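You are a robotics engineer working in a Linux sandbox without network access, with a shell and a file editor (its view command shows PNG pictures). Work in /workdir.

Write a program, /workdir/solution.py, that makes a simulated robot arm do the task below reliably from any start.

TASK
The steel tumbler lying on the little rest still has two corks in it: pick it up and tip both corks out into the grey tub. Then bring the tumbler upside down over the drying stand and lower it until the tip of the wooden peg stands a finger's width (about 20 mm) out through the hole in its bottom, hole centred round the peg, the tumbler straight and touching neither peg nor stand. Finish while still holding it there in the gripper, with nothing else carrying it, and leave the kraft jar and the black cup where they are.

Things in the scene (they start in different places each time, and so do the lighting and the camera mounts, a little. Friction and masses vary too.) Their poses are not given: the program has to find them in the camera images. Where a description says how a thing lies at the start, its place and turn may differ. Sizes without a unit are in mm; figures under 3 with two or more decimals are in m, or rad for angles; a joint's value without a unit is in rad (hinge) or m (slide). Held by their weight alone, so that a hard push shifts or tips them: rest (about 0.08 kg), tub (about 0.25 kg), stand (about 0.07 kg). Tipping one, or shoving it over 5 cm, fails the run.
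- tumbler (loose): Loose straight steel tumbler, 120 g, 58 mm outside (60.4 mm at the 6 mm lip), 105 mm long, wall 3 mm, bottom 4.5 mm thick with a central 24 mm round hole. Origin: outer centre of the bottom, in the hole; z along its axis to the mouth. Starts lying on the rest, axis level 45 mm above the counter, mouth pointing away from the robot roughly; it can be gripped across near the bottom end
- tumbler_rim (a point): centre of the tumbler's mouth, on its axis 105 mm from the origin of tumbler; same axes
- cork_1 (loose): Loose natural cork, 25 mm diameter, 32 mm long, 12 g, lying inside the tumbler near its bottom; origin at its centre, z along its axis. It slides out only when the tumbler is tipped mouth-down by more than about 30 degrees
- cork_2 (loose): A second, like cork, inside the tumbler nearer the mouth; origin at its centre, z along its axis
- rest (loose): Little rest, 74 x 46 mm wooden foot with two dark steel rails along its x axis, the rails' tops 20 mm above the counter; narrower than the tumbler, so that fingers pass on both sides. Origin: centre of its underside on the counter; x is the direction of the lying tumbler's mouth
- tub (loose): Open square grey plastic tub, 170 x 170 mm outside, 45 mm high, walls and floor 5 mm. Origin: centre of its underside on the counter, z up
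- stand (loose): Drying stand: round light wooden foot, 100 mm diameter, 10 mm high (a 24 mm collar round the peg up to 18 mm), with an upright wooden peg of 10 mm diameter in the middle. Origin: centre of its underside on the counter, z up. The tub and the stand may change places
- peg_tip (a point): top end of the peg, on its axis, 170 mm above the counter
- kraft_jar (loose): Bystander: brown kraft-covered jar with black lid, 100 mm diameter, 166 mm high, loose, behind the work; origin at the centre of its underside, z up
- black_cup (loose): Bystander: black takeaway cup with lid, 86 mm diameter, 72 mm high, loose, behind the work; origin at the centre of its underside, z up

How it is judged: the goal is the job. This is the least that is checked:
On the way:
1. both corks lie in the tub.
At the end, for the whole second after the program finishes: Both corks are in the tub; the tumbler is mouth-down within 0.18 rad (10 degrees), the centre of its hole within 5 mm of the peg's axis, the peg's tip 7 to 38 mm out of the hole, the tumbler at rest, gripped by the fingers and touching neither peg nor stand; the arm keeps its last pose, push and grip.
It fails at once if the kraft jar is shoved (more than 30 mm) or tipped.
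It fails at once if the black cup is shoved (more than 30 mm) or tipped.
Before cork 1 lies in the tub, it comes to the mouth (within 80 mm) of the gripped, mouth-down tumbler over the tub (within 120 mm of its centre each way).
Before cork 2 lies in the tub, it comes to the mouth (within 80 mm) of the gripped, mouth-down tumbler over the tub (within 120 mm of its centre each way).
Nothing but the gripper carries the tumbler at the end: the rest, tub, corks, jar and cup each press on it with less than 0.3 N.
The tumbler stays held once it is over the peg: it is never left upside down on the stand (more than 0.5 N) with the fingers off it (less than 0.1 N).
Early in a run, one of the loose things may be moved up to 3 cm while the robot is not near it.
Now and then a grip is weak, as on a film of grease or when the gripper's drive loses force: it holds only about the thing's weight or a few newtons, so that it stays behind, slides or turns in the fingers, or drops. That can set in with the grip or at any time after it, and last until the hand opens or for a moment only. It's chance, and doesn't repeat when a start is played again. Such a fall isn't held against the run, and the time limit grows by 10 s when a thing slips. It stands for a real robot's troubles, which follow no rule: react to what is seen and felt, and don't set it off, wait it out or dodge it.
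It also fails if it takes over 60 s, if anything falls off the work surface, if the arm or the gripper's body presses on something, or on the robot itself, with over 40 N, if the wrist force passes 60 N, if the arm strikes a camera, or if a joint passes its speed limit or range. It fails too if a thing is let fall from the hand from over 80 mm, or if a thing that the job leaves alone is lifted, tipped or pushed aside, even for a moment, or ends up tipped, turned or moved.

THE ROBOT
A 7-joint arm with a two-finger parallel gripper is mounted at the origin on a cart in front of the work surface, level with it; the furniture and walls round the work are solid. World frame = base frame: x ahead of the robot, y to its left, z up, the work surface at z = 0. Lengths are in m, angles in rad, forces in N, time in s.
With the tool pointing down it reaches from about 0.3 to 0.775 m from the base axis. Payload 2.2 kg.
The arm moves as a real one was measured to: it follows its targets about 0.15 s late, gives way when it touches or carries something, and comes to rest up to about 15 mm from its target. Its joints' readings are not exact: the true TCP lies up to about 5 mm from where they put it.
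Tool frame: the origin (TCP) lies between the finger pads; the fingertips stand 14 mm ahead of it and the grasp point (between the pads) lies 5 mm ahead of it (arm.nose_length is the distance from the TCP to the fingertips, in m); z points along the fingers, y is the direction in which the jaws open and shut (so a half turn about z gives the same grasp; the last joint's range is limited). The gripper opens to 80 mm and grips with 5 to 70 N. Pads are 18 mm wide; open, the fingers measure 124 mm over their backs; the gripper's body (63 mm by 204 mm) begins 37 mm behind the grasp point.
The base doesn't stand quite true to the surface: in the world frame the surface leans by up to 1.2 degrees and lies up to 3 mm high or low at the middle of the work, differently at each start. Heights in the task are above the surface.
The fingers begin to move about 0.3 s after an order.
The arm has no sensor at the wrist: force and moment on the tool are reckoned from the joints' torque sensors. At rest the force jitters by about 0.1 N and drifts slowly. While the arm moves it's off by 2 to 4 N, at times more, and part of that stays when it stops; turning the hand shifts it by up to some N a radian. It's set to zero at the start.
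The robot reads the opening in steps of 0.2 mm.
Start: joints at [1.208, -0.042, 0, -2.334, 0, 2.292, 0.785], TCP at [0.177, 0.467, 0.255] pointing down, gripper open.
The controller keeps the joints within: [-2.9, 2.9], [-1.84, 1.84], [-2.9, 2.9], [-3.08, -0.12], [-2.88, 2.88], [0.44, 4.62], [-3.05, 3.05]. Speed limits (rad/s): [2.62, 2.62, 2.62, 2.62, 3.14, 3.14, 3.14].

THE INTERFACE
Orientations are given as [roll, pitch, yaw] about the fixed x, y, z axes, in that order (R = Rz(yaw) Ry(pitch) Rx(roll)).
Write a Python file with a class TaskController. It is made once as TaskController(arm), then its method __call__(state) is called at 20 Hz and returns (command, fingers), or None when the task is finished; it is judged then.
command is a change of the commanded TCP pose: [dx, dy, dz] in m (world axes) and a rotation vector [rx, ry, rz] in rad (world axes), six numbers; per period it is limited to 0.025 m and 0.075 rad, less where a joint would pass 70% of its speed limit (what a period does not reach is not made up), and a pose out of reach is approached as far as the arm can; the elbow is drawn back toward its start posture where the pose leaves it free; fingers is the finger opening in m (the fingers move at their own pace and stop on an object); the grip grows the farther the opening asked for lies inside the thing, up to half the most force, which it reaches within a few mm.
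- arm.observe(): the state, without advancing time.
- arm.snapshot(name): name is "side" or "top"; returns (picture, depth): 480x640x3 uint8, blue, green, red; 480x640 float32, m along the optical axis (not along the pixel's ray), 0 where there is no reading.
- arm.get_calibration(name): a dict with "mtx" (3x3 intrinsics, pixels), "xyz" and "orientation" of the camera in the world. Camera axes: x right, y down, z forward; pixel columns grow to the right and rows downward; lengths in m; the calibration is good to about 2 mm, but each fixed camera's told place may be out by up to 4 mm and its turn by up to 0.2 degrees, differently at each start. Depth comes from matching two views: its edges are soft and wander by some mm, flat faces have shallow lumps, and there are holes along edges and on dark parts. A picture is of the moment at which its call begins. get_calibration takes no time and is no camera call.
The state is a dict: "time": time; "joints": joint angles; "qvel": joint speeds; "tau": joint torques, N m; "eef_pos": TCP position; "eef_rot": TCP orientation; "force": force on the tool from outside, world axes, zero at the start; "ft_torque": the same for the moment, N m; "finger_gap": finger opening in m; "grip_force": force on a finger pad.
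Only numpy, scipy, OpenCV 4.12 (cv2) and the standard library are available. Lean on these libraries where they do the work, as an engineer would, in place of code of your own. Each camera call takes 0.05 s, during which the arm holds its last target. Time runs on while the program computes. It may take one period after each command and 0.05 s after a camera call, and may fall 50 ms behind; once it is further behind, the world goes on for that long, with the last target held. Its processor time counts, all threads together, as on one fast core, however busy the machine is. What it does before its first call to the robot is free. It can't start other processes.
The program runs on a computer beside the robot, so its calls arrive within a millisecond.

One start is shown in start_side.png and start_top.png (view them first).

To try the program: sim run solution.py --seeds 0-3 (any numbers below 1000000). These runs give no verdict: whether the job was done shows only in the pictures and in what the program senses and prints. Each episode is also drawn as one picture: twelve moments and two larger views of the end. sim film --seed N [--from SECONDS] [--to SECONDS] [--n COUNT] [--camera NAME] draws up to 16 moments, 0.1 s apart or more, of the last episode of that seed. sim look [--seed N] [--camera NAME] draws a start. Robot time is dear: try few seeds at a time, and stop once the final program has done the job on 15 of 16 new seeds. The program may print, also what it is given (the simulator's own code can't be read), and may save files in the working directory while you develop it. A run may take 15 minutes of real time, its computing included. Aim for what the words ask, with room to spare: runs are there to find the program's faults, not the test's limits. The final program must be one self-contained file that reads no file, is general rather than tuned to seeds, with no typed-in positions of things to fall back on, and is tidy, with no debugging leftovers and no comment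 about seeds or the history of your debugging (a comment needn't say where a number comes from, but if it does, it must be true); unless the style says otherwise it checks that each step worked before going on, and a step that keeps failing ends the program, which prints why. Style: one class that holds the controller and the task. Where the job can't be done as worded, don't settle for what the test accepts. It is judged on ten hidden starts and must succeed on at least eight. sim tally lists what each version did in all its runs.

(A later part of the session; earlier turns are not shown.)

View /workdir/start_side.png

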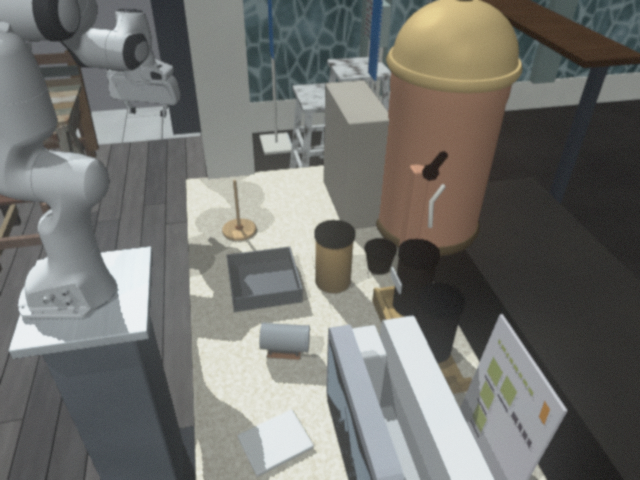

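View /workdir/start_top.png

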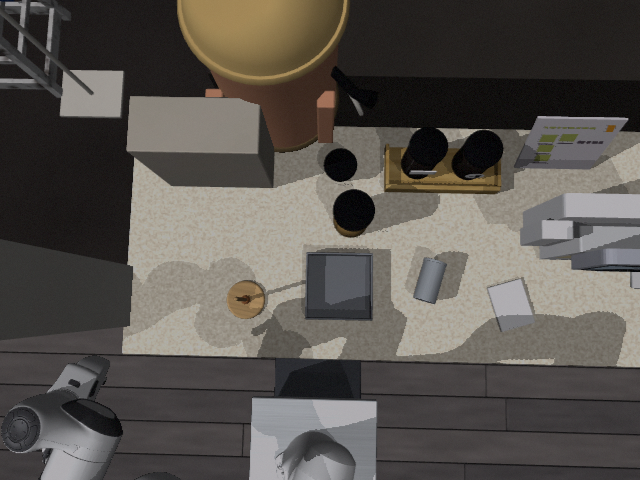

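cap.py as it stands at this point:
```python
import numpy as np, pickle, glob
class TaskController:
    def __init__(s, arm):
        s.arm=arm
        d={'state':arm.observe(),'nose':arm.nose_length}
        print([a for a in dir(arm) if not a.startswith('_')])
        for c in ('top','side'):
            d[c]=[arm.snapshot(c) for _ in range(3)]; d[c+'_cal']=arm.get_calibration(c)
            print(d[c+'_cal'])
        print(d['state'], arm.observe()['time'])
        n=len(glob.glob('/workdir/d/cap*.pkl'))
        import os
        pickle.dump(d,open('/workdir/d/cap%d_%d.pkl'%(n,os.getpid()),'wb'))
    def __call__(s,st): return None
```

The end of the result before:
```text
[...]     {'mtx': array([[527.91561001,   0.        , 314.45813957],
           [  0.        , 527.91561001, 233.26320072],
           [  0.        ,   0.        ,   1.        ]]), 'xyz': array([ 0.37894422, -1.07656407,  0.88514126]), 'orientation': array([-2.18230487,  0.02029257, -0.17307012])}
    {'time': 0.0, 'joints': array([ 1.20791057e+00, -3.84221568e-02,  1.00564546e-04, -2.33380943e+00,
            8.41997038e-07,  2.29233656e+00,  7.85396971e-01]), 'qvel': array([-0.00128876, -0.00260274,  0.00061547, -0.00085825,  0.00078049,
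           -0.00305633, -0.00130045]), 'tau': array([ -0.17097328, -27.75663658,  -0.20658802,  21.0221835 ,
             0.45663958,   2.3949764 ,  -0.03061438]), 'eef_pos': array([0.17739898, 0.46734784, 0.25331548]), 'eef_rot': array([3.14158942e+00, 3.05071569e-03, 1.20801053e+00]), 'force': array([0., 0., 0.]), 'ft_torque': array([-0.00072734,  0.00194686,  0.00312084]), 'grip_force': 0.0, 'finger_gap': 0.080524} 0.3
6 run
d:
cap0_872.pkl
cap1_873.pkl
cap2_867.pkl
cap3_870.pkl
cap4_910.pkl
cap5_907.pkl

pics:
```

```bash
cd /workdir; cat > lib.py <<'E'
import numpy as np, pickle, glob, cv2
from scipy.spatial.transform import Rotation as Rot
def load(i): return pickle.load(open(glob.glob('d/cap%d_*'%i)[0],'rb'))
def cloud(dep,cal):
    K=cal['mtx'];R=Rot.from_euler('xyz',cal['orientation']).as_matrix()
    v,u=np.mgrid[:480,:640]
    P=np.stack([(u-K[0,2])/K[0,0]*dep,(v-K[1,2])/K[1,1]*dep,dep],-1)
    return P@R.T+cal['xyz']
E
cat > v1.py <<'E'
from lib import *
ims=[];ims2=[]
for i in range(6):
    d=load(i)
    im,dep=d['top'][0]; P=cloud(dep,d['top_cal'])
    h=cv2.applyColorMap(np.clip((P[...,2]+.02)/.2*255,0,255).astype('u1'),cv2.COLORMAP_JET);h[dep==0]=0
    ims.append(np.hstack([im[120:380,140:540],h[120:380,140:540]]))
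    im,dep=d['side'][0]; P=cloud(dep,d['side_cal'])
    h=cv2.applyColorMap(np.clip((P[...,2]+.02)/.2*255,0,255).astype('u1'),cv2.COLORMAP_JET);h[dep==0]=0
    ims2.append(np.hstack([im[140:420,160:420],h[140:420,160:420]]))
cv2.imwrite('a.png',np.vstack([np.hstack(ims[i:i+2]) for i in (0,2,4)]))
cv2.imwrite('b.png',np.vstack([np.hstack(ims2[i:i+3]) for i in (0,3)]))
E
python3 v1.py; python3 -c "import matplotlib"
```

View /workdir/a.png

View /workdir/b.png

```text
Traceback (most recent call last):
  File "<string>", line 1, in <module>
    import matplotlib
ModuleNotFoundError: No module named 'matplotlib'
```

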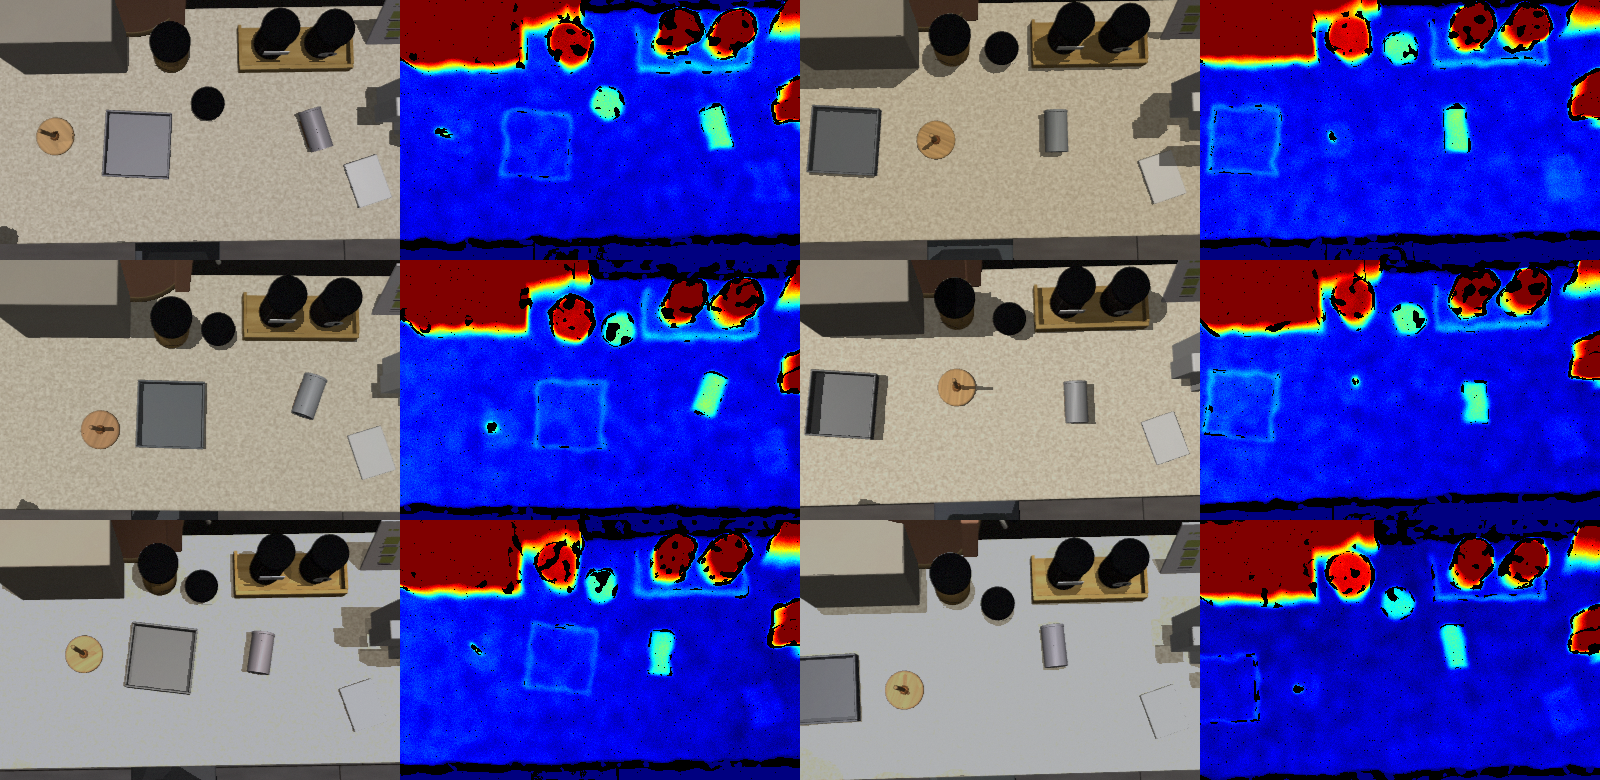

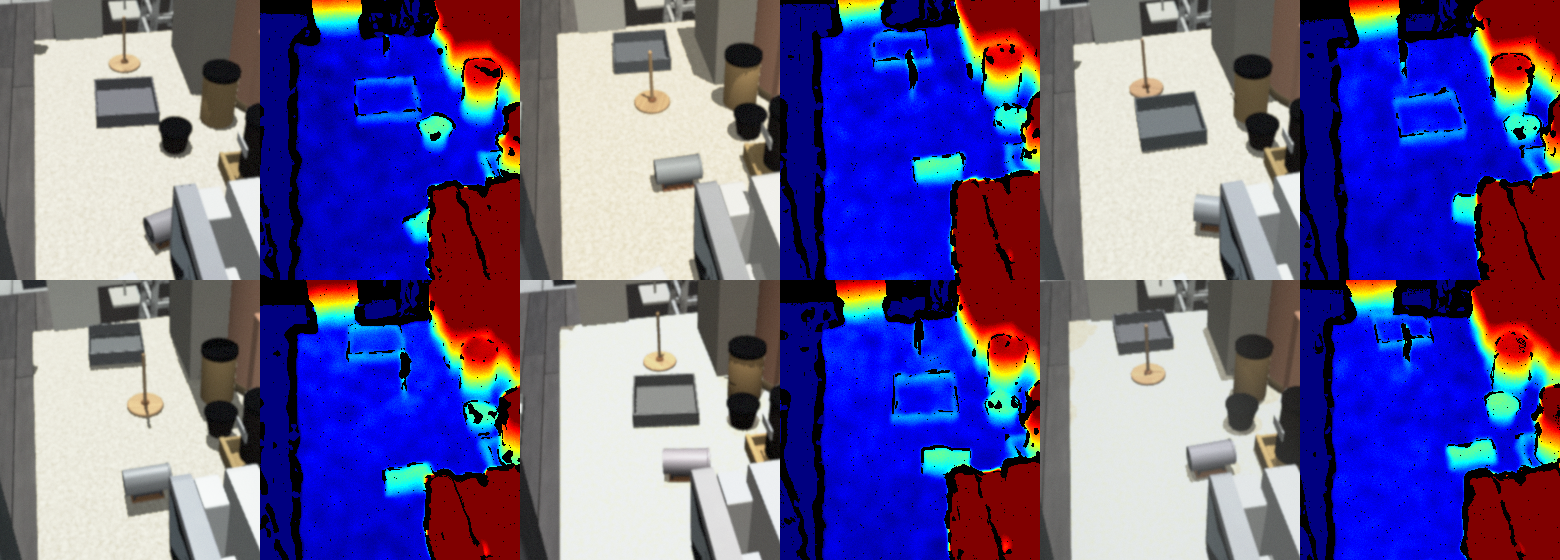

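```bash
cd /workdir; cat > v2.py <<'E'
from lib import *
out=[]
for i in (0,5):
    d=load(i)
    H=np.full((280,360),-1.)
    for c in ('top','side'):
        im,dep=d[c][0]; P=cloud(dep,d[c+'_cal'])[dep>0]
        r=((1.1-P[:,0])/.005).astype(int); cc=((0.9-P[:,1])/.005).astype(int)
        k=(r>=0)&(r<280)&(cc>=0)&(cc<360)
        np.maximum.at(H,(r[k],cc[k]),P[k,2])
    h=cv2.applyColorMap(np.clip((H+.05)/.6*255,0,255).astype('u1'),cv2.COLORMAP_JET);h[H<-.5]=0
    h=cv2.resize(h,None,fx=2,fy=2,interpolation=0)
    for x in np.arange(-.2,1.1,.1): cv2.putText(h,'%.1f'%x,(0,int((1.1-x)/.0025)),0,.4,(255,255,255))
    for y in np.arange(-.8,.9,.1): cv2.putText(h,'|%.1f'%y,(int((.9-y)/.0025),550),0,.35,(255,255,255))
    out.append(h)
cv2.imwrite('a.png',np.hstack(out))
for i in range(6):
  d=load(i)
  for c in ('top','side'):
    im,dep=d[c][0]; P=cloud(dep,d[c+'_cal']); k=(dep>0)&(P[...,0]>.33)&(P[...,0]<.7)&(abs(P[...,1])<.45)&(abs(P[...,2])<.02)
    Q=P[k]
    for _ in range(4):
        A=np.c_[Q[:,0]-.5,Q[:,1],np.ones(len(Q))];w=np.linalg.lstsq(A,Q[:,2])[0];r=Q[:,2]-A@w;Q=Q[abs(r)<2.5*r.std()]
    print(i,c,w.round(4),r.std().round(4),'frame diff',np.std((d[c][1][1]-dep)[k&(d[c][1][1]>0)]).round(4),np.std(d[c][1][0].astype(float)-im).round(2))
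DH=[(0,.333,0),(0,0,-1),(0,.316,1),(.0825,0,1),(-.0825,.384,-1),(0,0,1),(.088,0,1)]
q=d['state']['joints'];T=np.eye(4)
for (a,dd,al),t in zip(DH,q):
    A=np.eye(4);A[:3,:3]=Rot.from_euler('XZ',[al*np.pi/2,t]).as_matrix();A[:3,3]=[a,0,0]+A[:3,2]*dd;T=T@A
print(T,T[:3,:3].T@(d['state']['eef_pos']-T[:3,3]),Rot.from_matrix(T[:3,:3].T@Rot.from_euler('xyz',d['state']['eef_rot']).as_matrix()).as_rotvec(),d['nose'])
z=[cv2.resize(load(i)['top'][0][0][200:340,140:480],None,fx=4,fy=4,interpolation=cv2.INTER_CUBIC) for i in (3,4)]
cv2.imwrite('b.png',np.vstack(z))
E
python3 v2.py
```

View /workdir/a.png

View /workdir/b.png

```text
0 top [0.0174 0.0031 0.0038] 0.0045 frame diff 0.0051 2.14
0 side [ 0.0248  0.0028 -0.0037] 0.0037 frame diff 0.0066 2.69
1 top [-0.0163  0.0028  0.0058] 0.0043 frame diff 0.005 2.16
1 side [-0.0103 -0.0015  0.0007] 0.0037 frame diff 0.0061 2.61
2 top [-0.0024  0.0106  0.0068] 0.0044 frame diff 0.0051 2.09
2 side [-0.0036  0.0125 -0.0005] 0.0041 frame diff 0.0062 2.61
3 top [0.0075 0.0171 0.0045] 0.0043 frame diff 0.0052 2.15
3 side [0.0061 0.0201 0.0033] 0.0038 frame diff 0.0059 2.7
4 top [0.0012 0.0188 0.0029] 0.0044 frame diff 0.0052 2.2
4 side [0.003  0.0214 0.0031] 0.0039 frame diff 0.0065 2.76
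5 top [-0.0181  0.     -0.0057] 0.0045 frame diff 0.0051 2.19
5 side [-0.0192  0.0002  0.002 ] 0.0036 frame diff 0.0057 2.57
[[ 0.91201147  0.41016325 -0.00108705  0.17761466]
 [ 0.41015895 -0.91200953 -0.00287411  0.46794392]
 [-0.00217026  0.00217535 -0.99999528  0.45890156]
 [ 0.          0.          0.          1.        ]] [-5.46437218e-16 -3.72662546e-16  2.05600000e-01] [ 2.25814784e-15 -7.43237708e-16 -7.85397007e-01] 0.0136
```

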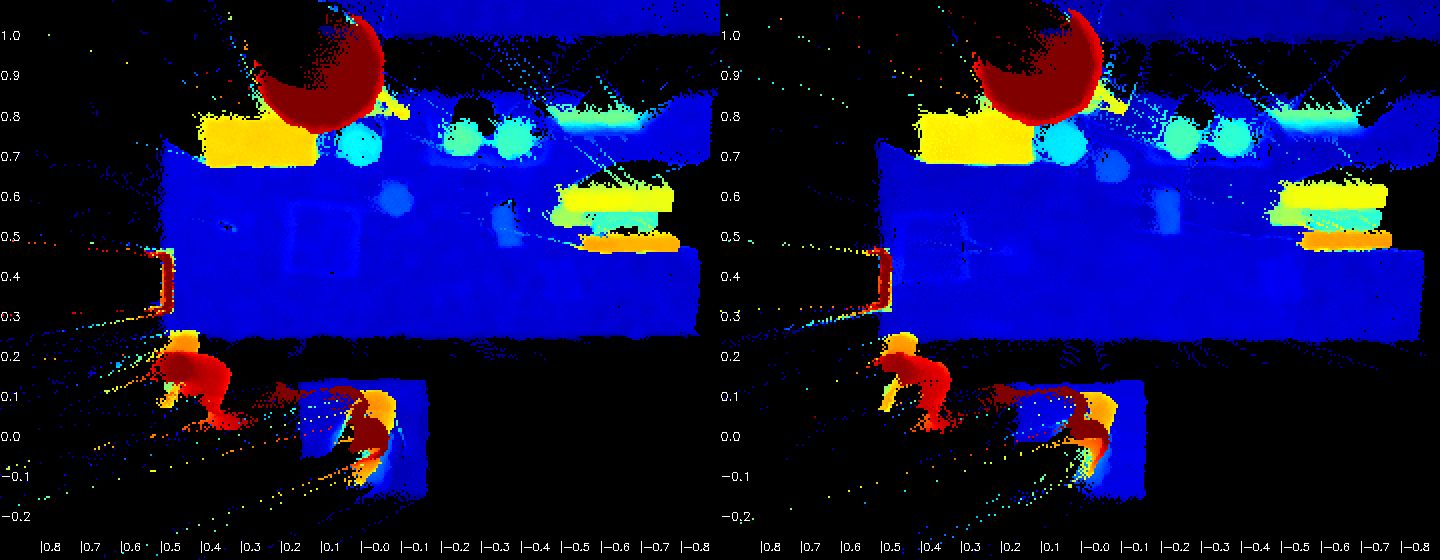

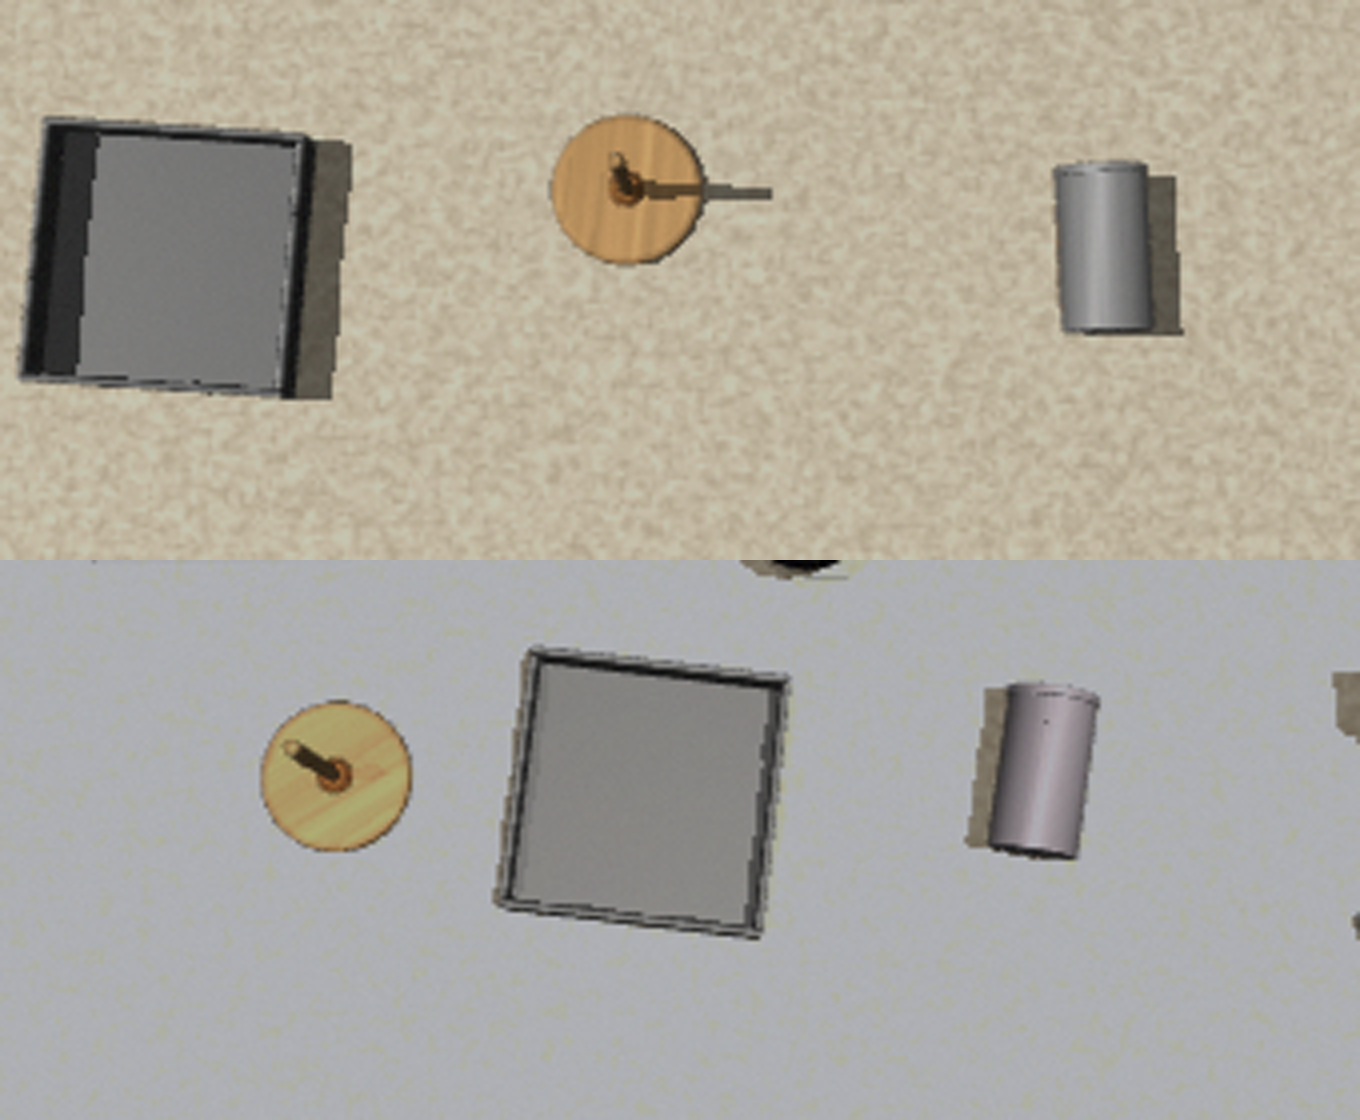

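```bash
cd /workdir; sed -i '/print/d' cap.py; sim run cap.py --seeds 6-17 | grep -c ran; cd d; i=0; for f in $(ls -tr cap*); do mv $f t${i}_x.pkl; i=$((i+1)); done; for f in t*; do mv $f cap${f#t}; done; cd ..; cat > v3.py <<'E'
from lib import *
ims=[load(i)['top'][0][0][130:370,100:500] for i in range(6,18)]
cv2.imwrite('a.png',np.vstack([np.hstack(ims[i:i+4]) for i in (0,4,8)]))
E
python3 v3.py
```

View /workdir/a.png

```text
12
```

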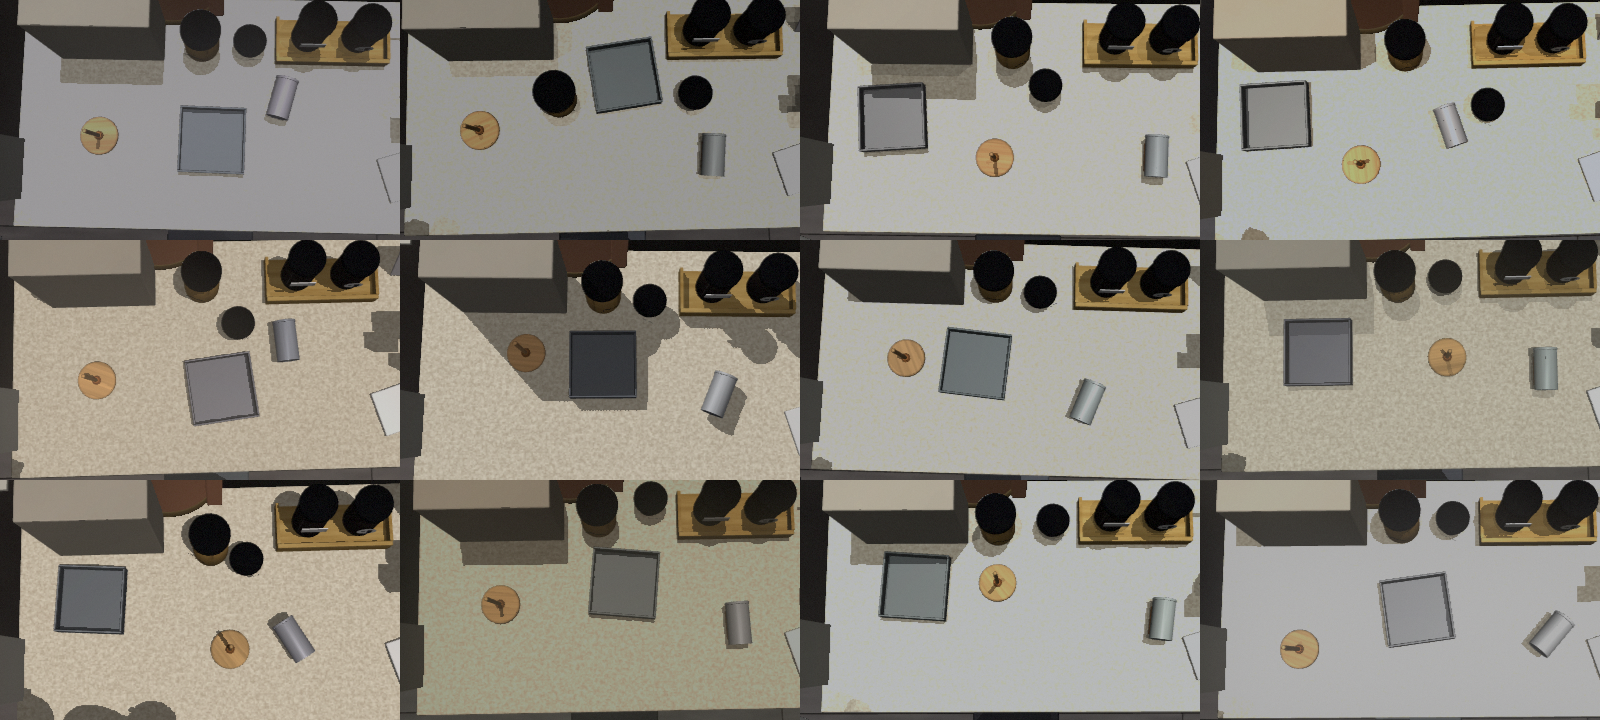

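```bash
cd /workdir; cat > p_head.py <<'E'
"""Empty a tumbler's corks into a tub, then hold it mouth-down over a drying peg.

All poses are in the counter frame: the base frame, levelled so that the counter is z = 0.
A tumbler "stance" is (x, y, z, heading, dip): a point on its axis, the compass direction
of its mouth, and how far the mouth is tipped below level.
"""
import cv2
import numpy as np
from scipy import ndimage
from scipy.spatial.transform import Rotation

cv2.setNumThreads(1)

PERIOD = 0.05
UP = np.array([0.0, 0.0, 1.0])

# The things
RADIUS, LENGTH, HOLE_RADIUS, LIP_RADIUS = 0.029, 0.105, 0.012, 0.0302
REST_AXIS_HEIGHT = 0.045
TUB_HALF, TUB_HEIGHT, TUB_WALL = 0.085, 0.045, 0.005
FOOT_RADIUS, FOOT_HEIGHT, PEG_RADIUS, PEG_HEIGHT = 0.05, 0.01, 0.005, 0.17
CUP_RADIUS, CUP_HEIGHT = 0.043, 0.072
CORK_SIDE_AREA = 0.025 * 0.032
PEG_OUT = 0.02

# The arm: modified Denavit-Hartenberg rows (a, d, alpha), the last one running to the TCP
LINKS = [(0, 0.333, 0), (0, 0, -np.pi / 2), (0, 0.316, np.pi / 2), (0.0825, 0, np.pi / 2),
         (-0.0825, 0.384, -np.pi / 2), (0, 0, np.pi / 2), (0.088, 0, np.pi / 2)]
WRIST_TO_TCP = 0.2056
JOINT_LOW = np.array([-2.9, -1.84, -2.9, -3.08, -2.88, 0.44, -3.05])
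JOINT_HIGH = np.array([2.9, 1.84, 2.9, -0.12, 2.88, 4.62, 3.05])
JOINT_SPEED = np.array([2.62, 2.62, 2.62, 2.62, 3.14, 3.14, 3.14])
GRASP_AHEAD = 0.005
OPEN, SHUT = 0.08, 0.03

# The plan-view maps cover what the arm can reach
MAP_ORIGIN, MAP_SIZE = np.array([0.0, -0.7]), np.array([0.9, 1.4])
FINE, COARSE = 0.0025, 0.01


def frame(position, rotation):
    """Homogeneous transforms from (stacks of) positions and rotation matrices."""
    out = np.zeros(np.shape(rotation)[:-2] + (4, 4))
    out[..., :3, :3], out[..., :3, 3], out[..., 3, 3] = rotation, position, 1.0
    return out


def apply(pose, points):
    """Points (n, 3) carried by one pose or a stack of poses."""
    return points @ np.swapaxes(pose[..., :3, :3], -1, -2) + pose[..., None, :3, 3]


def stance_frame(stance, along=0.0):
    """Tumbler frames of stances whose point lies `along` the axis from the bottom."""
    stance = np.asarray(stance, float)
    angles = stance[..., 3:].reshape(-1, 2) + [0, np.pi / 2]
    rotation = Rotation.from_euler("ZY", angles).as_matrix().reshape(stance.shape[:-1] + (3, 3))
    return frame(stance[..., :3] - along * rotation[..., 2], rotation)


def ring(radius, z, count):
    """Points of a circle round the z axis, and their tangents."""
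    angle = np.linspace(0, 2 * np.pi, count, endpoint=False)
    c, s = np.cos(angle), np.sin(angle)
    return np.c_[radius * c, radius * s, np.full(count, z)], np.c_[-s, c, np.zeros(count)]


def sample(image, pixels):
    """Bilinear samples of an image at pixels (m, n, 2)."""
    return cv2.remap(image, pixels.astype(np.float32), None, cv2.INTER_LINEAR)


E
cat > p_see.py <<'E'
    # ------------------------------------------------------------------ cameras

    def calibrate(self):
        """Level each camera on the counter, and find the base's pose over the counter."""
        planes = []
        for name in ("top", "side"):
            told = self.arm.get_calibration(name)
            pose = frame(told["xyz"], Rotation.from_euler("xyz", told["orientation"]).as_matrix())
            v, u = np.mgrid[:480, :640]
            rays = np.dstack([u, v, np.ones_like(u)]) @ np.linalg.inv(told["mtx"]).T
            depth = self.arm.snapshot(name)[1]
            points = apply(pose, (rays * depth[..., None])[::3, ::3].reshape(-1, 3))
            x, y, z = points.T
            points = points[(x > 0.28) & (x < 0.75) & (abs(y) < 0.5) & (abs(z) < 0.025)]
            for _ in range(5):
                terms = np.c_[points[:, 0] - 0.5, points[:, 1], np.ones(len(points))]
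                plane = np.linalg.lstsq(terms, points[:, 2], rcond=None)[0]
                misfit = points[:, 2] - terms @ plane
                points = points[abs(misfit) < 2.2 * misfit.std()]
            planes.append(plane)
            self.cameras[name] = {"mtx": told["mtx"], "rays": rays.astype(np.float32),
                                  "pose": self.levelling(plane) @ pose}
        # The cameras' heights are less sure than the counter's, so their verdict is halved.
        self.base = self.levelling(np.mean(planes, axis=0) * [1, 1, 0.5])

    @staticmethod
    def levelling(plane):
        """The transform that takes the plane (slope x, slope y, height at x = 0.5) to z = 0."""
        turn = Rotation.from_rotvec([-plane[1], plane[0], 0]).as_matrix()
        return frame([0.5, 0, 0] - turn @ [0.5, 0, plane[2]], turn)

    def look(self, name):
        """One camera's view: picture, depth, colour gradients and the pixels the arm hides."""
        picture, depth = self.arm.snapshot(name)
        view = dict(self.cameras[name], picture=picture, depth=depth)
        tone = cv2.GaussianBlur(np.sqrt(picture, dtype=np.float32), (0, 0), 0.7)
        view["slopes"] = [cv2.Sobel(tone, -1, *order, ksize=1) for order in ((1, 0), (0, 1))]
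        centres, radii = self.arm_spheres(self.link_frames(self.state["joints"][None]))
        pixels, ranges = self.project(view, centres[0])
        view["arm_depth"] = np.full(depth.shape, 9.0, np.float32)
        for i in np.argsort(-ranges):
            size = view["mtx"][0, 0] * radii[i] / ranges[i]
            cv2.circle(view["arm_depth"], np.rint(pixels[i]).astype(int), int(size + 1.5), ranges[i], -1)
        return view

    @staticmethod
    def project(view, points):
        """Pixels and depths of points."""
        local = (points - view["pose"][:3, 3]) @ view["pose"][:3, :3] @ view["mtx"].T
        return local[..., :2] / local[..., 2:], local[..., 2]

    def in_sight(self, view, points):
        """Which points (m, n, 3) are hidden by neither the arm nor anything else."""
        pixels, ranges = self.project(view, points)
        u, v = np.rint(pixels).astype(int).clip(0, [639, 479]).transpose(2, 0, 1)
        seen = view["depth"][v, u]
        return (view["arm_depth"][v, u] > ranges) & ((seen == 0) | (seen > ranges - 0.06))

    @staticmethod
    def cell_centres(cell):
        rows, columns = np.rint(MAP_SIZE / cell).astype(int)
        return MAP_ORIGIN + (np.mgrid[:rows, :columns].transpose(1, 2, 0) + 0.5) * cell

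    def plan_picture(self, view, height):
        """The picture as a plan view of things at the given height."""
        points = np.dstack([self.cells, np.full(self.cells.shape[:2], height)])
        return sample(view["picture"], self.project(view, points)[0]).astype(np.float32)

    def plan_heights(self, view, cell):
        """Plan view of the highest depth reading in each cell; NaN where there is none."""
        depth, square = view["depth"], np.ones((3, 3), np.uint8)
        steep = cv2.dilate(depth, square) - cv2.erode(np.where(depth > 0, depth, 9), square) > 0.04
        arm = cv2.dilate((view["arm_depth"] < 9).astype(np.uint8), square, iterations=12)
        good = (depth > 0) & ~steep & (arm == 0)
        points = apply(view["pose"], view["rays"][good] * depth[good, None])
        shape = np.rint(MAP_SIZE / cell).astype(int)
        index = np.floor((points[:, :2] - MAP_ORIGIN) / cell).astype(int)
        inside = np.all((index >= 0) & (index < shape), axis=1)
        heights = np.full(shape, -np.inf)
        np.maximum.at(heights, tuple(index[inside].T), points[inside, 2])
        return np.where(np.isfinite(heights), heights, np.nan)

    def best_match(self, plan, pattern, turns=(0.0,)):
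        """Score, place and turn of the best match of pattern(x, y) in a plan view."""
        cell = MAP_SIZE[0] / plan.shape[0]
        reach = int(0.115 / cell)
        x, y = np.mgrid[-reach:reach + 1, -reach:reach + 1] * cell
        places = self.cell_centres(cell)
        distance = np.linalg.norm(places, axis=-1)
        best = (-np.inf, None, None)
        for turn in turns:
            c, s = np.cos(turn), np.sin(turn)
            inner, outer = pattern(c * x + s * y, c * y - s * x)
            kernel = inner / inner.sum() - outer / outer.sum()
            score = cv2.filter2D(plan.astype(np.float32), -1, kernel.astype(np.float32))
            score[(distance < 0.27) | (distance > 0.8)] = -np.inf
            index = np.unravel_index(score.argmax(), score.shape)
            if score[index] > best[0]:
                best = (float(score[index]), places[index], turn)
        return best

    @staticmethod
    def disc(radius):
        """Pattern of a disc against its surroundings."""
        return lambda x, y: (np.hypot(x, y) < radius, abs(np.hypot(x, y) - radius - 0.008) < 0.006)

    def edge_support(self, view, points, tangents):
        """How strongly (0 to 1) the picture shows an edge along each tangent at each point."""
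        pixels = self.project(view, points)[0]
        along = self.project(view, points + 0.001 * tangents)[0] - pixels
        along /= np.linalg.norm(along, axis=-1, keepdims=True) + 1e-9
        du, dv = (sample(slope, pixels) for slope in view["slopes"])
        across = np.linalg.norm(du * along[..., 1:] - dv * along[..., :1], axis=-1)
        return across / (across + 2.0)

    def fit_outline(self, views, outline, guess, spread, rounds=9, count=120):
        """Fit the parameters of outline(parameters, eye) to the views by cross-entropy search.

        Returns the parameters, their mean edge support and the share of the outline in sight.
        """
        mean, spread = np.array(guess, float), np.array(spread, float)
        for _ in range(rounds):
            trials = mean + spread * self.random.standard_normal((count, len(mean)))
            trials[0] = mean
            support = shown = facing = 0.0
            for view in views:
                points, tangents, faces = outline(trials, view["pose"][:3, 3])
                weight = (faces[:1] * self.in_sight(view, points[:1]))[0]
                support += self.edge_support(view, points, tangents) @ weight
                shown, facing = shown + weight.sum(), facing + faces[0].sum()
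            elite = trials[np.argsort(-support)[:count // 10]]
            mean, spread = elite.mean(axis=0), 0.25 * spread + 0.75 * elite.std(axis=0)
        return mean, support.max() / max(shown, 1), shown / facing

    # ------------------------------------------------------------------ the things

    @staticmethod
    def tumbler_outline(poses, eye):
        """Edge points, tangents and facing weights of tumblers (m, 4, 4) seen from eye."""
        local_eye = np.linalg.solve(poses[0], np.r_[eye, 1])[:3]
        bearing = np.arctan2(local_eye[1], local_eye[0])
        graze = np.arccos(min(1.0, RADIUS / np.hypot(*local_eye[:2])))
        points, tangents, faces = [], [], []
        for angle in (bearing - graze, bearing + graze):
            z = np.linspace(0.005, LENGTH - 0.01, 14)
            points.append(np.c_[np.tile(RADIUS * np.array([np.cos(angle), np.sin(angle)]), (14, 1)), z])
            tangents.append(np.tile(UP, (14, 1)))
            faces.append(np.full(14, min(1.0, 4 * np.hypot(*local_eye[:2]) / np.linalg.norm(local_eye))))
        lean = local_eye[2] / np.linalg.norm(local_eye)
        for radius, z, count, open_to_eye in ((RADIUS, 0, 28, lean < 0), (LIP_RADIUS, LENGTH, 28, lean > 0.08)):
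            circle, tangent = ring(radius, z, count)
            points.append(circle)
            tangents.append(tangent)
            faces.append(open_to_eye | (circle[:, :2] @ local_eye[:2] > radius ** 2))
        circle, tangent = ring(HOLE_RADIUS, 0, 20)
        points, tangents = np.vstack(points + [circle]), np.vstack(tangents + [tangent])
        faces = np.concatenate(faces + [np.full(20, lean < -0.4)])
        return apply(poses, points), tangents @ np.swapaxes(poses[:, :3, :3], 1, 2), faces[None]

    @staticmethod
    def stand_outline(places, eye):
        """Outline of stands at places (m, 2 or 3): the foot's edge and the peg's sides."""
        places = np.pad(places, ((0, 0), (0, 3 - places.shape[1])))
        toward = (eye - places[0])[:2] / np.linalg.norm((eye - places[0])[:2])
        foot, foot_tangents = ring(FOOT_RADIUS, FOOT_HEIGHT, 48)
        foot[foot[:, :2] @ toward > 0, 2] = FOOT_HEIGHT / 2
        side = PEG_RADIUS * np.array([-toward[1], toward[0]])
        peg = np.array([[*(s * side), z] for s in (-1, 1) for z in np.linspace(0.03, PEG_HEIGHT - 0.005, 14)])
        points = np.vstack([foot, peg]) + places[:, None]
        return points, np.vstack([foot_tangents, np.tile(UP, (28, 1))]), np.ones((1, 76))

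    @staticmethod
    def tub_outline(places, eye):
        """Outline of the rims of tubs at places (m, 3): x, y and turn."""
        edge = np.array([[half, y, TUB_HEIGHT] for half in (TUB_HALF, TUB_HALF - TUB_WALL)
                         for y in np.linspace(-0.075, 0.075, 10)])
        turns = places[:, 2:] + np.arange(4) * np.pi / 2
        sides = Rotation.from_euler("z", turns.reshape(-1, 1)).as_matrix().reshape(-1, 4, 3, 3)
        points = (edge @ np.swapaxes(sides, 2, 3)).reshape(len(places), -1, 3)
        points[..., :2] += places[:, None, :2]
        return points, np.repeat(sides[..., 1], len(edge), axis=1), np.ones((1, 4 * len(edge)))

    def find_stand(self, top):
        """The stand's place, or None if it isn't in clear sight."""
        blue, _, red = cv2.split(self.plan_picture(top, FOOT_HEIGHT))
        flat = np.nan_to_num(self.plan_heights(top, COARSE), nan=0.0) < 0.03
        flat = cv2.resize(flat.astype(np.uint8), red.shape[::-1], interpolation=cv2.INTER_NEAREST)
        warmth = np.clip((red - blue) / (red + blue + 10), 0, 0.3) * flat
        score, place, _ = self.best_match(warmth, self.disc(FOOT_RADIUS))
        place, support, shown = self.fit_outline([top], self.stand_outline, place, [0.003] * 2, count=60)
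        self.note("stand", score, place, support, shown)
        return place if score > 0.06 and support > 0.25 and shown > 0.6 else None

    def find_tub(self, top):
        """The tub's place and turn, or None if it isn't in clear sight."""
        def walls(x, y):
            gap = abs(np.maximum(abs(x), abs(y)) - TUB_HALF + TUB_WALL / 2)
            return gap < 0.006, (gap > 0.014) & (gap < 0.028)

        heights = self.plan_heights(top, 0.005)
        low = np.where(heights < 0.055, heights, 0.008).clip(0, 0.025)
        score, place, turn = self.best_match(low, walls, np.arange(0, np.pi / 2, np.pi / 24))
        place, support, shown = self.fit_outline([top], self.tub_outline, [*place, turn], [0.005, 0.005, 0.06])
        self.note("tub", score, place, support, shown)
        return place if score > 0.004 and support > 0.25 and shown > 0.6 else None

    def find_cup(self, top):
        """The black cup's place, or None if it isn't in clear sight."""
        grey = self.plan_picture(top, CUP_HEIGHT).mean(axis=2)
        heights = self.plan_heights(top, COARSE)
        level = ~(abs(heights - CUP_HEIGHT) > 0.03) & ~(ndimage.maximum_filter(np.nan_to_num(heights), 3) > 0.11)
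        level = cv2.resize(level.astype(np.uint8), grey.shape[::-1], interpolation=cv2.INTER_NEAREST)
        score, place, _ = self.best_match((grey < 55) * level * (grey > 0), self.disc(CUP_RADIUS))
        self.note("cup", score, place)
        return place if score > 0.6 else None

    def find_lying_tumbler(self, top):
        """Stance (about its middle, either end first) of the lying tumbler, or None."""
        def body(x, y):
            gap = np.maximum(abs(x) - LENGTH / 2, abs(y) - RADIUS)
            return gap < -0.003, (gap > 0.004) & (gap < 0.018)

        heights = self.plan_heights(top, 0.005)
        raised = np.nan_to_num(np.where(heights < 0.095, heights, 0.0)).clip(0, 0.05)
        if self.cup is not None:
            raised[np.linalg.norm(self.cell_centres(0.005) - self.cup, axis=-1) < CUP_RADIUS + 0.005] = 0
        score, place, turn = self.best_match(raised, body, np.arange(0, np.pi, np.pi / 18))
        near = np.linalg.norm(self.cell_centres(0.005) - place, axis=-1) < 0.016
        height = np.median(np.nan_to_num(heights[near])) - RADIUS

        def outline(trials, eye):
            stances = np.c_[trials[:, :2], np.full(len(trials), height), trials[:, 2], np.zeros(len(trials))]
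            return self.tumbler_outline(stance_frame(stances, LENGTH / 2), eye)

        fit, support, shown = self.fit_outline([top], outline, [*place, turn], [0.004, 0.004, 0.1], count=160)
        self.note("tumbler", score, place, turn, height, fit, support, shown)
        return np.array([*fit[:2], height, fit[2], 0.0]) if score > 0.02 and support > 0.2 else None

E
cat > p_kin.py <<'E'
    # ------------------------------------------------------------------ arm model

    def link_frames(self, joints):
        """Frames (m, 8, 4, 4) of the seven links and the tool for joint angles (m, 7)."""
        turns = np.tile(np.eye(4), joints.shape + (1, 1))
        turns[..., 0, 0] = turns[..., 1, 1] = np.cos(joints)
        turns[..., 1, 0] = np.sin(joints)
        turns[..., 0, 1] = -turns[..., 1, 0]
        steps = self.link_steps @ turns
        frames = [self.base]
        for i in range(7):
            frames.append(frames[-1] @ steps[:, i])
        return np.stack(frames[1:] + [frames[-1] @ self.tool_step], axis=1)

    def arm_spheres(self, frames, gap=None):
        """Centres (m, n, 3) and radii of spheres that cover the arm, the hand's first."""
        finger = (self.state["finger_gap"] if gap is None else gap) / 2
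        hand = [(0, side * (finger + back), z, r) for side in (-1, 1)
                for back, z, r in ((0.005, 0.005, 0.01), (0.008, -0.009, 0.011), (0.011, -0.023, 0.012))]
        hand += [(x, y, z, 0.019) for x in (-0.014, 0.014) for z in (-0.049, -0.08)
                 for y in np.linspace(-0.086, 0.086, 7)]
        hand += [(0, 0, z, 0.05) for z in (-0.13, -0.165, -0.2, -0.225)]
        hand += [(0, y, -0.125, 0.035) for y in (-0.058, 0.058)]
        forearm = [(0, 0, 0, 0.06), (0, 0.07, 0, 0.055), (0, 0.07, -0.07, 0.05), (0, 0.05, -0.14, 0.05),
                   (0, 0, -0.2, 0.065), (0, 0, -0.28, 0.068)]
        elbow = [(0, 0, -0.04, 0.075), (0, 0, 0.04, 0.075), (-0.0825, 0.05, 0, 0.07)]
        upper_arm = [(0, 0, z, 0.075) for z in (-0.06, -0.14, -0.22)]
        shoulder = [(0, 0, z, 0.085) for z in (-0.05, 0.05)]
        parts = [(7, hand), (4, forearm), (3, elbow), (2, upper_arm), (1, shoulder)]
        parts = [(link, np.array(spheres)) for link, spheres in parts]
        return (np.concatenate([apply(frames[:, link], spheres[:, :3]) for link, spheres in parts], axis=1),
                np.concatenate([spheres[:, 3] for _, spheres in parts]))

E
cat > p_init0.py <<'E'
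class TaskController:
    def __init__(self, arm):
        self.arm = arm
        self.random = np.random.default_rng(0)
        self.cells = self.cell_centres(FINE)
        self.link_steps = np.array([
            frame([a, -d * np.sin(alpha), d * np.cos(alpha)], Rotation.from_euler("x", alpha).as_matrix())
            for a, d, alpha in LINKS])
        self.tool_step = frame(WRIST_TO_TCP * UP, Rotation.from_euler("z", -np.pi / 4).as_matrix())
        self.cameras = {}
        self.cup=None
        self.state = arm.observe()
        self.calibrate()
    def note(self,*a): print(*[np.round(x,4) if not isinstance(x,str) else x for x in a])

E
cat > t1.py <<'E'
from lib import *
import time
exec(''.join(open(f).read() for f in ('p_head.py','p_init0.py','p_see.py','p_kin.py')))
class Arm:
    def __init__(s,d): s.d=d
    def observe(s): return s.d['state']
    def snapshot(s,n): return s.d[n][0]
    def get_calibration(s,n): return s.d[n+'_cal']
def draw(c,view,im,o,k=3):
    p,t,f=o; px=c.project(view,p)[0][0]
    for q,w in zip(px,f[0]):
        if w>0: cv2.circle(im,tuple(np.rint((q+.5)*k-.5).astype(int)),1,(0,0,255),-1)
if __name__=='__main__':
  tiles=[]
  for i in range(18):
    print('--',i)
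    t0=time.time();c=TaskController(Arm(load(i)));t1=time.time()
    top=c.look('top');t2=time.time()
    c.cup=c.find_cup(top);s=c.find_stand(top);tb=c.find_tub(top);tu=c.find_lying_tumbler(top);t3=time.time()
    side=c.look('side')
    print('side',c.fit_outline([side],c.stand_outline,s,[.004,.004])[0]-s, round(t1-t0,2),round(t2-t1,3),round(t3-t2,2))
    im=cv2.resize(top['picture'],None,fx=3,fy=3,interpolation=cv2.INTER_CUBIC);eye=top['pose'][:3,3]
    draw(c,top,im,c.stand_outline(s[None],eye));draw(c,top,im,c.tub_outline(tb[None],eye));draw(c,top,im,c.tumbler_outline(stance_frame(tu[None],LENGTH/2),eye))
    p=ring(CUP_RADIUS,CUP_HEIGHT,30)[0]+[*c.cup,0];draw(c,top,im,(p[None],0,np.ones((1,30))))
    row=[]
    for p,r in (([*s,.04],90),([*tb[:2],.04],135),(tu[:3],90),([*c.cup,.07],70)):
        q=c.project(top,np.array(p))[0]*3
        row.append(cv2.resize(cv2.getRectSubPix(im,(2*r,2*r),tuple(q)),(160,160)))
    tiles.append(np.hstack(row))
  cv2.imwrite('a.png',np.vstack([np.hstack(tiles[i:i+3]) for i in range(0,18,3)]))
E
OMP_NUM_THREADS=1 python3 t1.py
```

View /workdir/a.png

```text
-- 0
cup 0.9121 [ 0.5988 -0.0888]
stand 0.17 [0.5268 0.3061] 0.6403 1.0
tub 0.0121 [ 0.5024  0.0897 -0.055 ] 0.6378 1.0
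tumbler 0.0392 [ 0.5375 -0.3625] 0.1745 0.0456 [ 0.533  -0.3642  0.2922] 0.5893 1.0
side [ 0.00258416 -0.00708911] 0.06 0.005 0.28
-- 1
cup 0.8864 [ 0.7263 -0.0837]
stand 0.1456 [0.5025 0.085 ] 0.5584 1.0
tub 0.0152 [ 0.4977  0.3119 -0.0729] 0.6156 1.0
tumbler 0.0398 [ 0.5175 -0.2175] 0.0 0.0449 [ 0.5167 -0.2182 -0.0183] 0.5478 1.0
side [ 0.0055843  -0.01436011] 0.07 0.005 0.25
-- 2
cup 0.865 [ 0.7062 -0.1037]
stand 0.158 [0.457  0.1946] 0.6511 1.0
tub 0.0142 [ 0.4938  0.0127 -0.0191] 0.5636 1.0
tumbler 0.0405 [ 0.5475 -0.3375] 2.7925 0.0476 [ 0.5423 -0.3321  2.7738] 0.6851 1.0
side [-0.00493645  0.00242922] 0.03 0.003 0.25
-- 3
cup 0.9132 [ 0.7163 -0.1012]
stand 0.1656 [0.5503 0.0395] 0.643 1.0
tub 0.0134 [0.5098 0.3365 1.4698] 0.6923 1.0
tumbler 0.0409 [ 0.5025 -0.2625] 0.0 0.0473 [ 0.4979 -0.264  -0.01  ] 0.5982 1.0
side [-0.00243801 -0.00443406] 0.03 0.004 0.24
-- 4
cup 0.9153 [ 0.7062 -0.0812]
stand 0.217 [0.5445 0.2279] 0.6706 1.0
tub 0.0133 [0.5232 0.0259 1.438 ] 0.6478 1.0
tumbler 0.0402 [ 0.5325 -0.2325] 2.9671 0.047 [ 0.5352 -0.2298  2.9579] 0.6359 1.0
side [-0.00243639 -0.00721998] 0.03 0.003 0.24
-- 5
cup 0.8714 [ 0.6762 -0.0787]
stand 0.2173 [0.4691 0.166 ] 0.6578 1.0
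tub 0.0143 [0.4727 0.3663 0.0257] 0.6861 1.0
tumbler 0.0421 [ 0.5625 -0.2225] 0.1745 0.0449 [ 0.5669 -0.2183  0.0618] 0.6143 1.0
side [ 0.00085735 -0.0066266 ] 0.03 0.004 0.24
-- 6
cup 0.8864 [ 0.7388 -0.1037]
stand 0.1673 [0.4904 0.2851] 0.613 1.0
tub 0.0133 [ 0.4849 -0.0136 -0.0113] 0.5196 1.0
tumbler 0.042 [ 0.6025 -0.1925] 2.9671 0.0469 [ 0.5962 -0.1893  2.881 ] 0.6004 1.0
side [ 0.00310959 -0.00758703] 0.03 0.003 0.23
-- 7
cup 0.9218 [ 0.5963 -0.2312]
stand 0.2119 [0.5146 0.3123] 0.6743 1.0
tub 0.0129 [ 0.6463 -0.053   0.1501] 0.6681 1.0
tumbler 0.0422 [ 0.4425 -0.2775] 0.0 0.0444 [ 0.4423 -0.2762 -0.0768] 0.5891 1.0
side [-0.00312098 -0.00013544] 0.03 0.004 0.24
-- 8
cup 0.9411 [ 0.6338 -0.0687]
stand 0.2367 [0.4517 0.0591] 0.639 1.0
tub 0.0144 [0.5534 0.3256 0.0781] 0.6579 1.0
tumbler 0.039 [ 0.4625 -0.3525] 0.0 0.0469 [ 0.4595 -0.3495 -0.0583] 0.5643 1.0
side [-0.00986396 -0.00612121] 0.03 0.003 0.25
-- 9
cup 0.9335 [ 0.5812 -0.2012]
stand 0.2033 [0.442  0.1235] 0.6261 1.0
tub 0.0153 [0.5703 0.3392 0.0386] 0.7084 1.0
tumbler 0.041 [ 0.5325 -0.1075] 0.3491 0.0434 [ 0.531  -0.108   0.2972] 0.6231 1.0
side [ 0.00286568 -0.00979928] 0.03 0.003 0.25
-- 10
cup 0.9303 [ 0.6312 -0.0912]
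stand 0.1474 [0.4992 0.2809] 0.5718 1.0
tub 0.0116 [ 0.4693 -0.0377  0.1205] 0.5702 1.0
tumbler 0.0376 [ 0.5875 -0.2125] 0.1745 0.0491 [ 0.5847 -0.2138  0.0737] 0.5905 1.0
side [-0.00403603 -0.0038406 ] 0.03 0.003 0.25
-- 11
cup 0.925 [ 0.7088 -0.0912]
stand 0.1773 [0.5808 0.2233] 0.534 1.0
tub 0.0144 [0.552  0.024  0.0209] 0.5452 1.0
tumbler 0.0415 [ 0.4775 -0.2675] 2.7925 0.0472 [ 0.4771 -0.2661  2.7662] 0.5668 1.0
side [0.00668346 0.00196951] 0.03 0.003 0.25
-- 12
cup 0.9196 [ 0.7188 -0.0762]
stand 0.2193 [0.5464 0.2698] 0.6946 1.0
tub 0.0133 [ 0.5298  0.0848 -0.0962] 0.6692 1.0
tumbler 0.0421 [ 0.4475 -0.2075] 2.7925 0.0462 [ 0.4402 -0.2013  2.764 ] 0.605 1.0
side [-0.00514919 -0.00425553] 0.03 0.003 0.24
-- 13
cup 0.9357 [ 0.7338 -0.0812]
stand 0.1747 [ 0.5382 -0.0834] 0.5543 1.0
tub 0.0151 [ 0.5502  0.2437 -0.0045] 0.5772 1.0
tumbler 0.0404 [ 0.4975 -0.3275] 0.0 0.0444 [ 0.4996 -0.3294 -0.0378] 0.485 1.0
side [-0.00542263 -0.01165194] 0.03 0.003 0.25
-- 14
cup 0.7792 [ 0.6588 -0.0837]
stand 0.169 [ 0.438  -0.0389] 0.5999 1.0
tub 0.0145 [ 0.5702  0.3125 -0.0583] 0.6194 1.0
tumbler 0.041 [ 0.4625 -0.1925] 0.5236 0.0474 [ 0.4566 -0.1965  0.5422] 0.5933 1.0
side [-0.00068292 -0.00912702] 0.03 0.004 0.25
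-- 15
cup 0.6924 [ 0.7788 -0.0987]
stand 0.1509 [0.5258 0.2896] 0.6154 1.0
tub 0.0124 [ 0.5734 -0.0321 -0.0912] 0.5697 1.0
tumbler 0.0376 [ 0.4575 -0.3125] 0.1745 0.0413 [ 0.4647 -0.3127  0.0416] 0.523 1.0
side [-0.00042671 -0.0103583 ] 0.03 0.003 0.25
-- 16
cup 0.9228 [ 0.7362 -0.1037]
stand 0.202 [0.5847 0.0401] 0.6807 1.0
tub 0.0147 [ 0.572   0.2515 -0.0707] 0.6525 1.0
tumbler 0.0383 [ 0.4875 -0.3875] 0.0 0.0426 [ 0.4851 -0.3811 -0.1516] 0.5699 1.0
side [ 0.00308823 -0.00544198] 0.03 0.003 0.25
-- 17
cup 0.8703 [ 0.7462 -0.0962]
stand 0.1888 [0.4227 0.2963] 0.6215 1.0
tub 0.0132 [ 0.5152 -0.0087  0.1412] 0.5788 1.0
tumbler 0.0418 [ 0.4575 -0.3425] 2.4435 0.0436 [ 0.4559 -0.3396  2.4165] 0.5795 1.0
side [ 0.00163286 -0.00597826] 0.03 0.003 0.25
```

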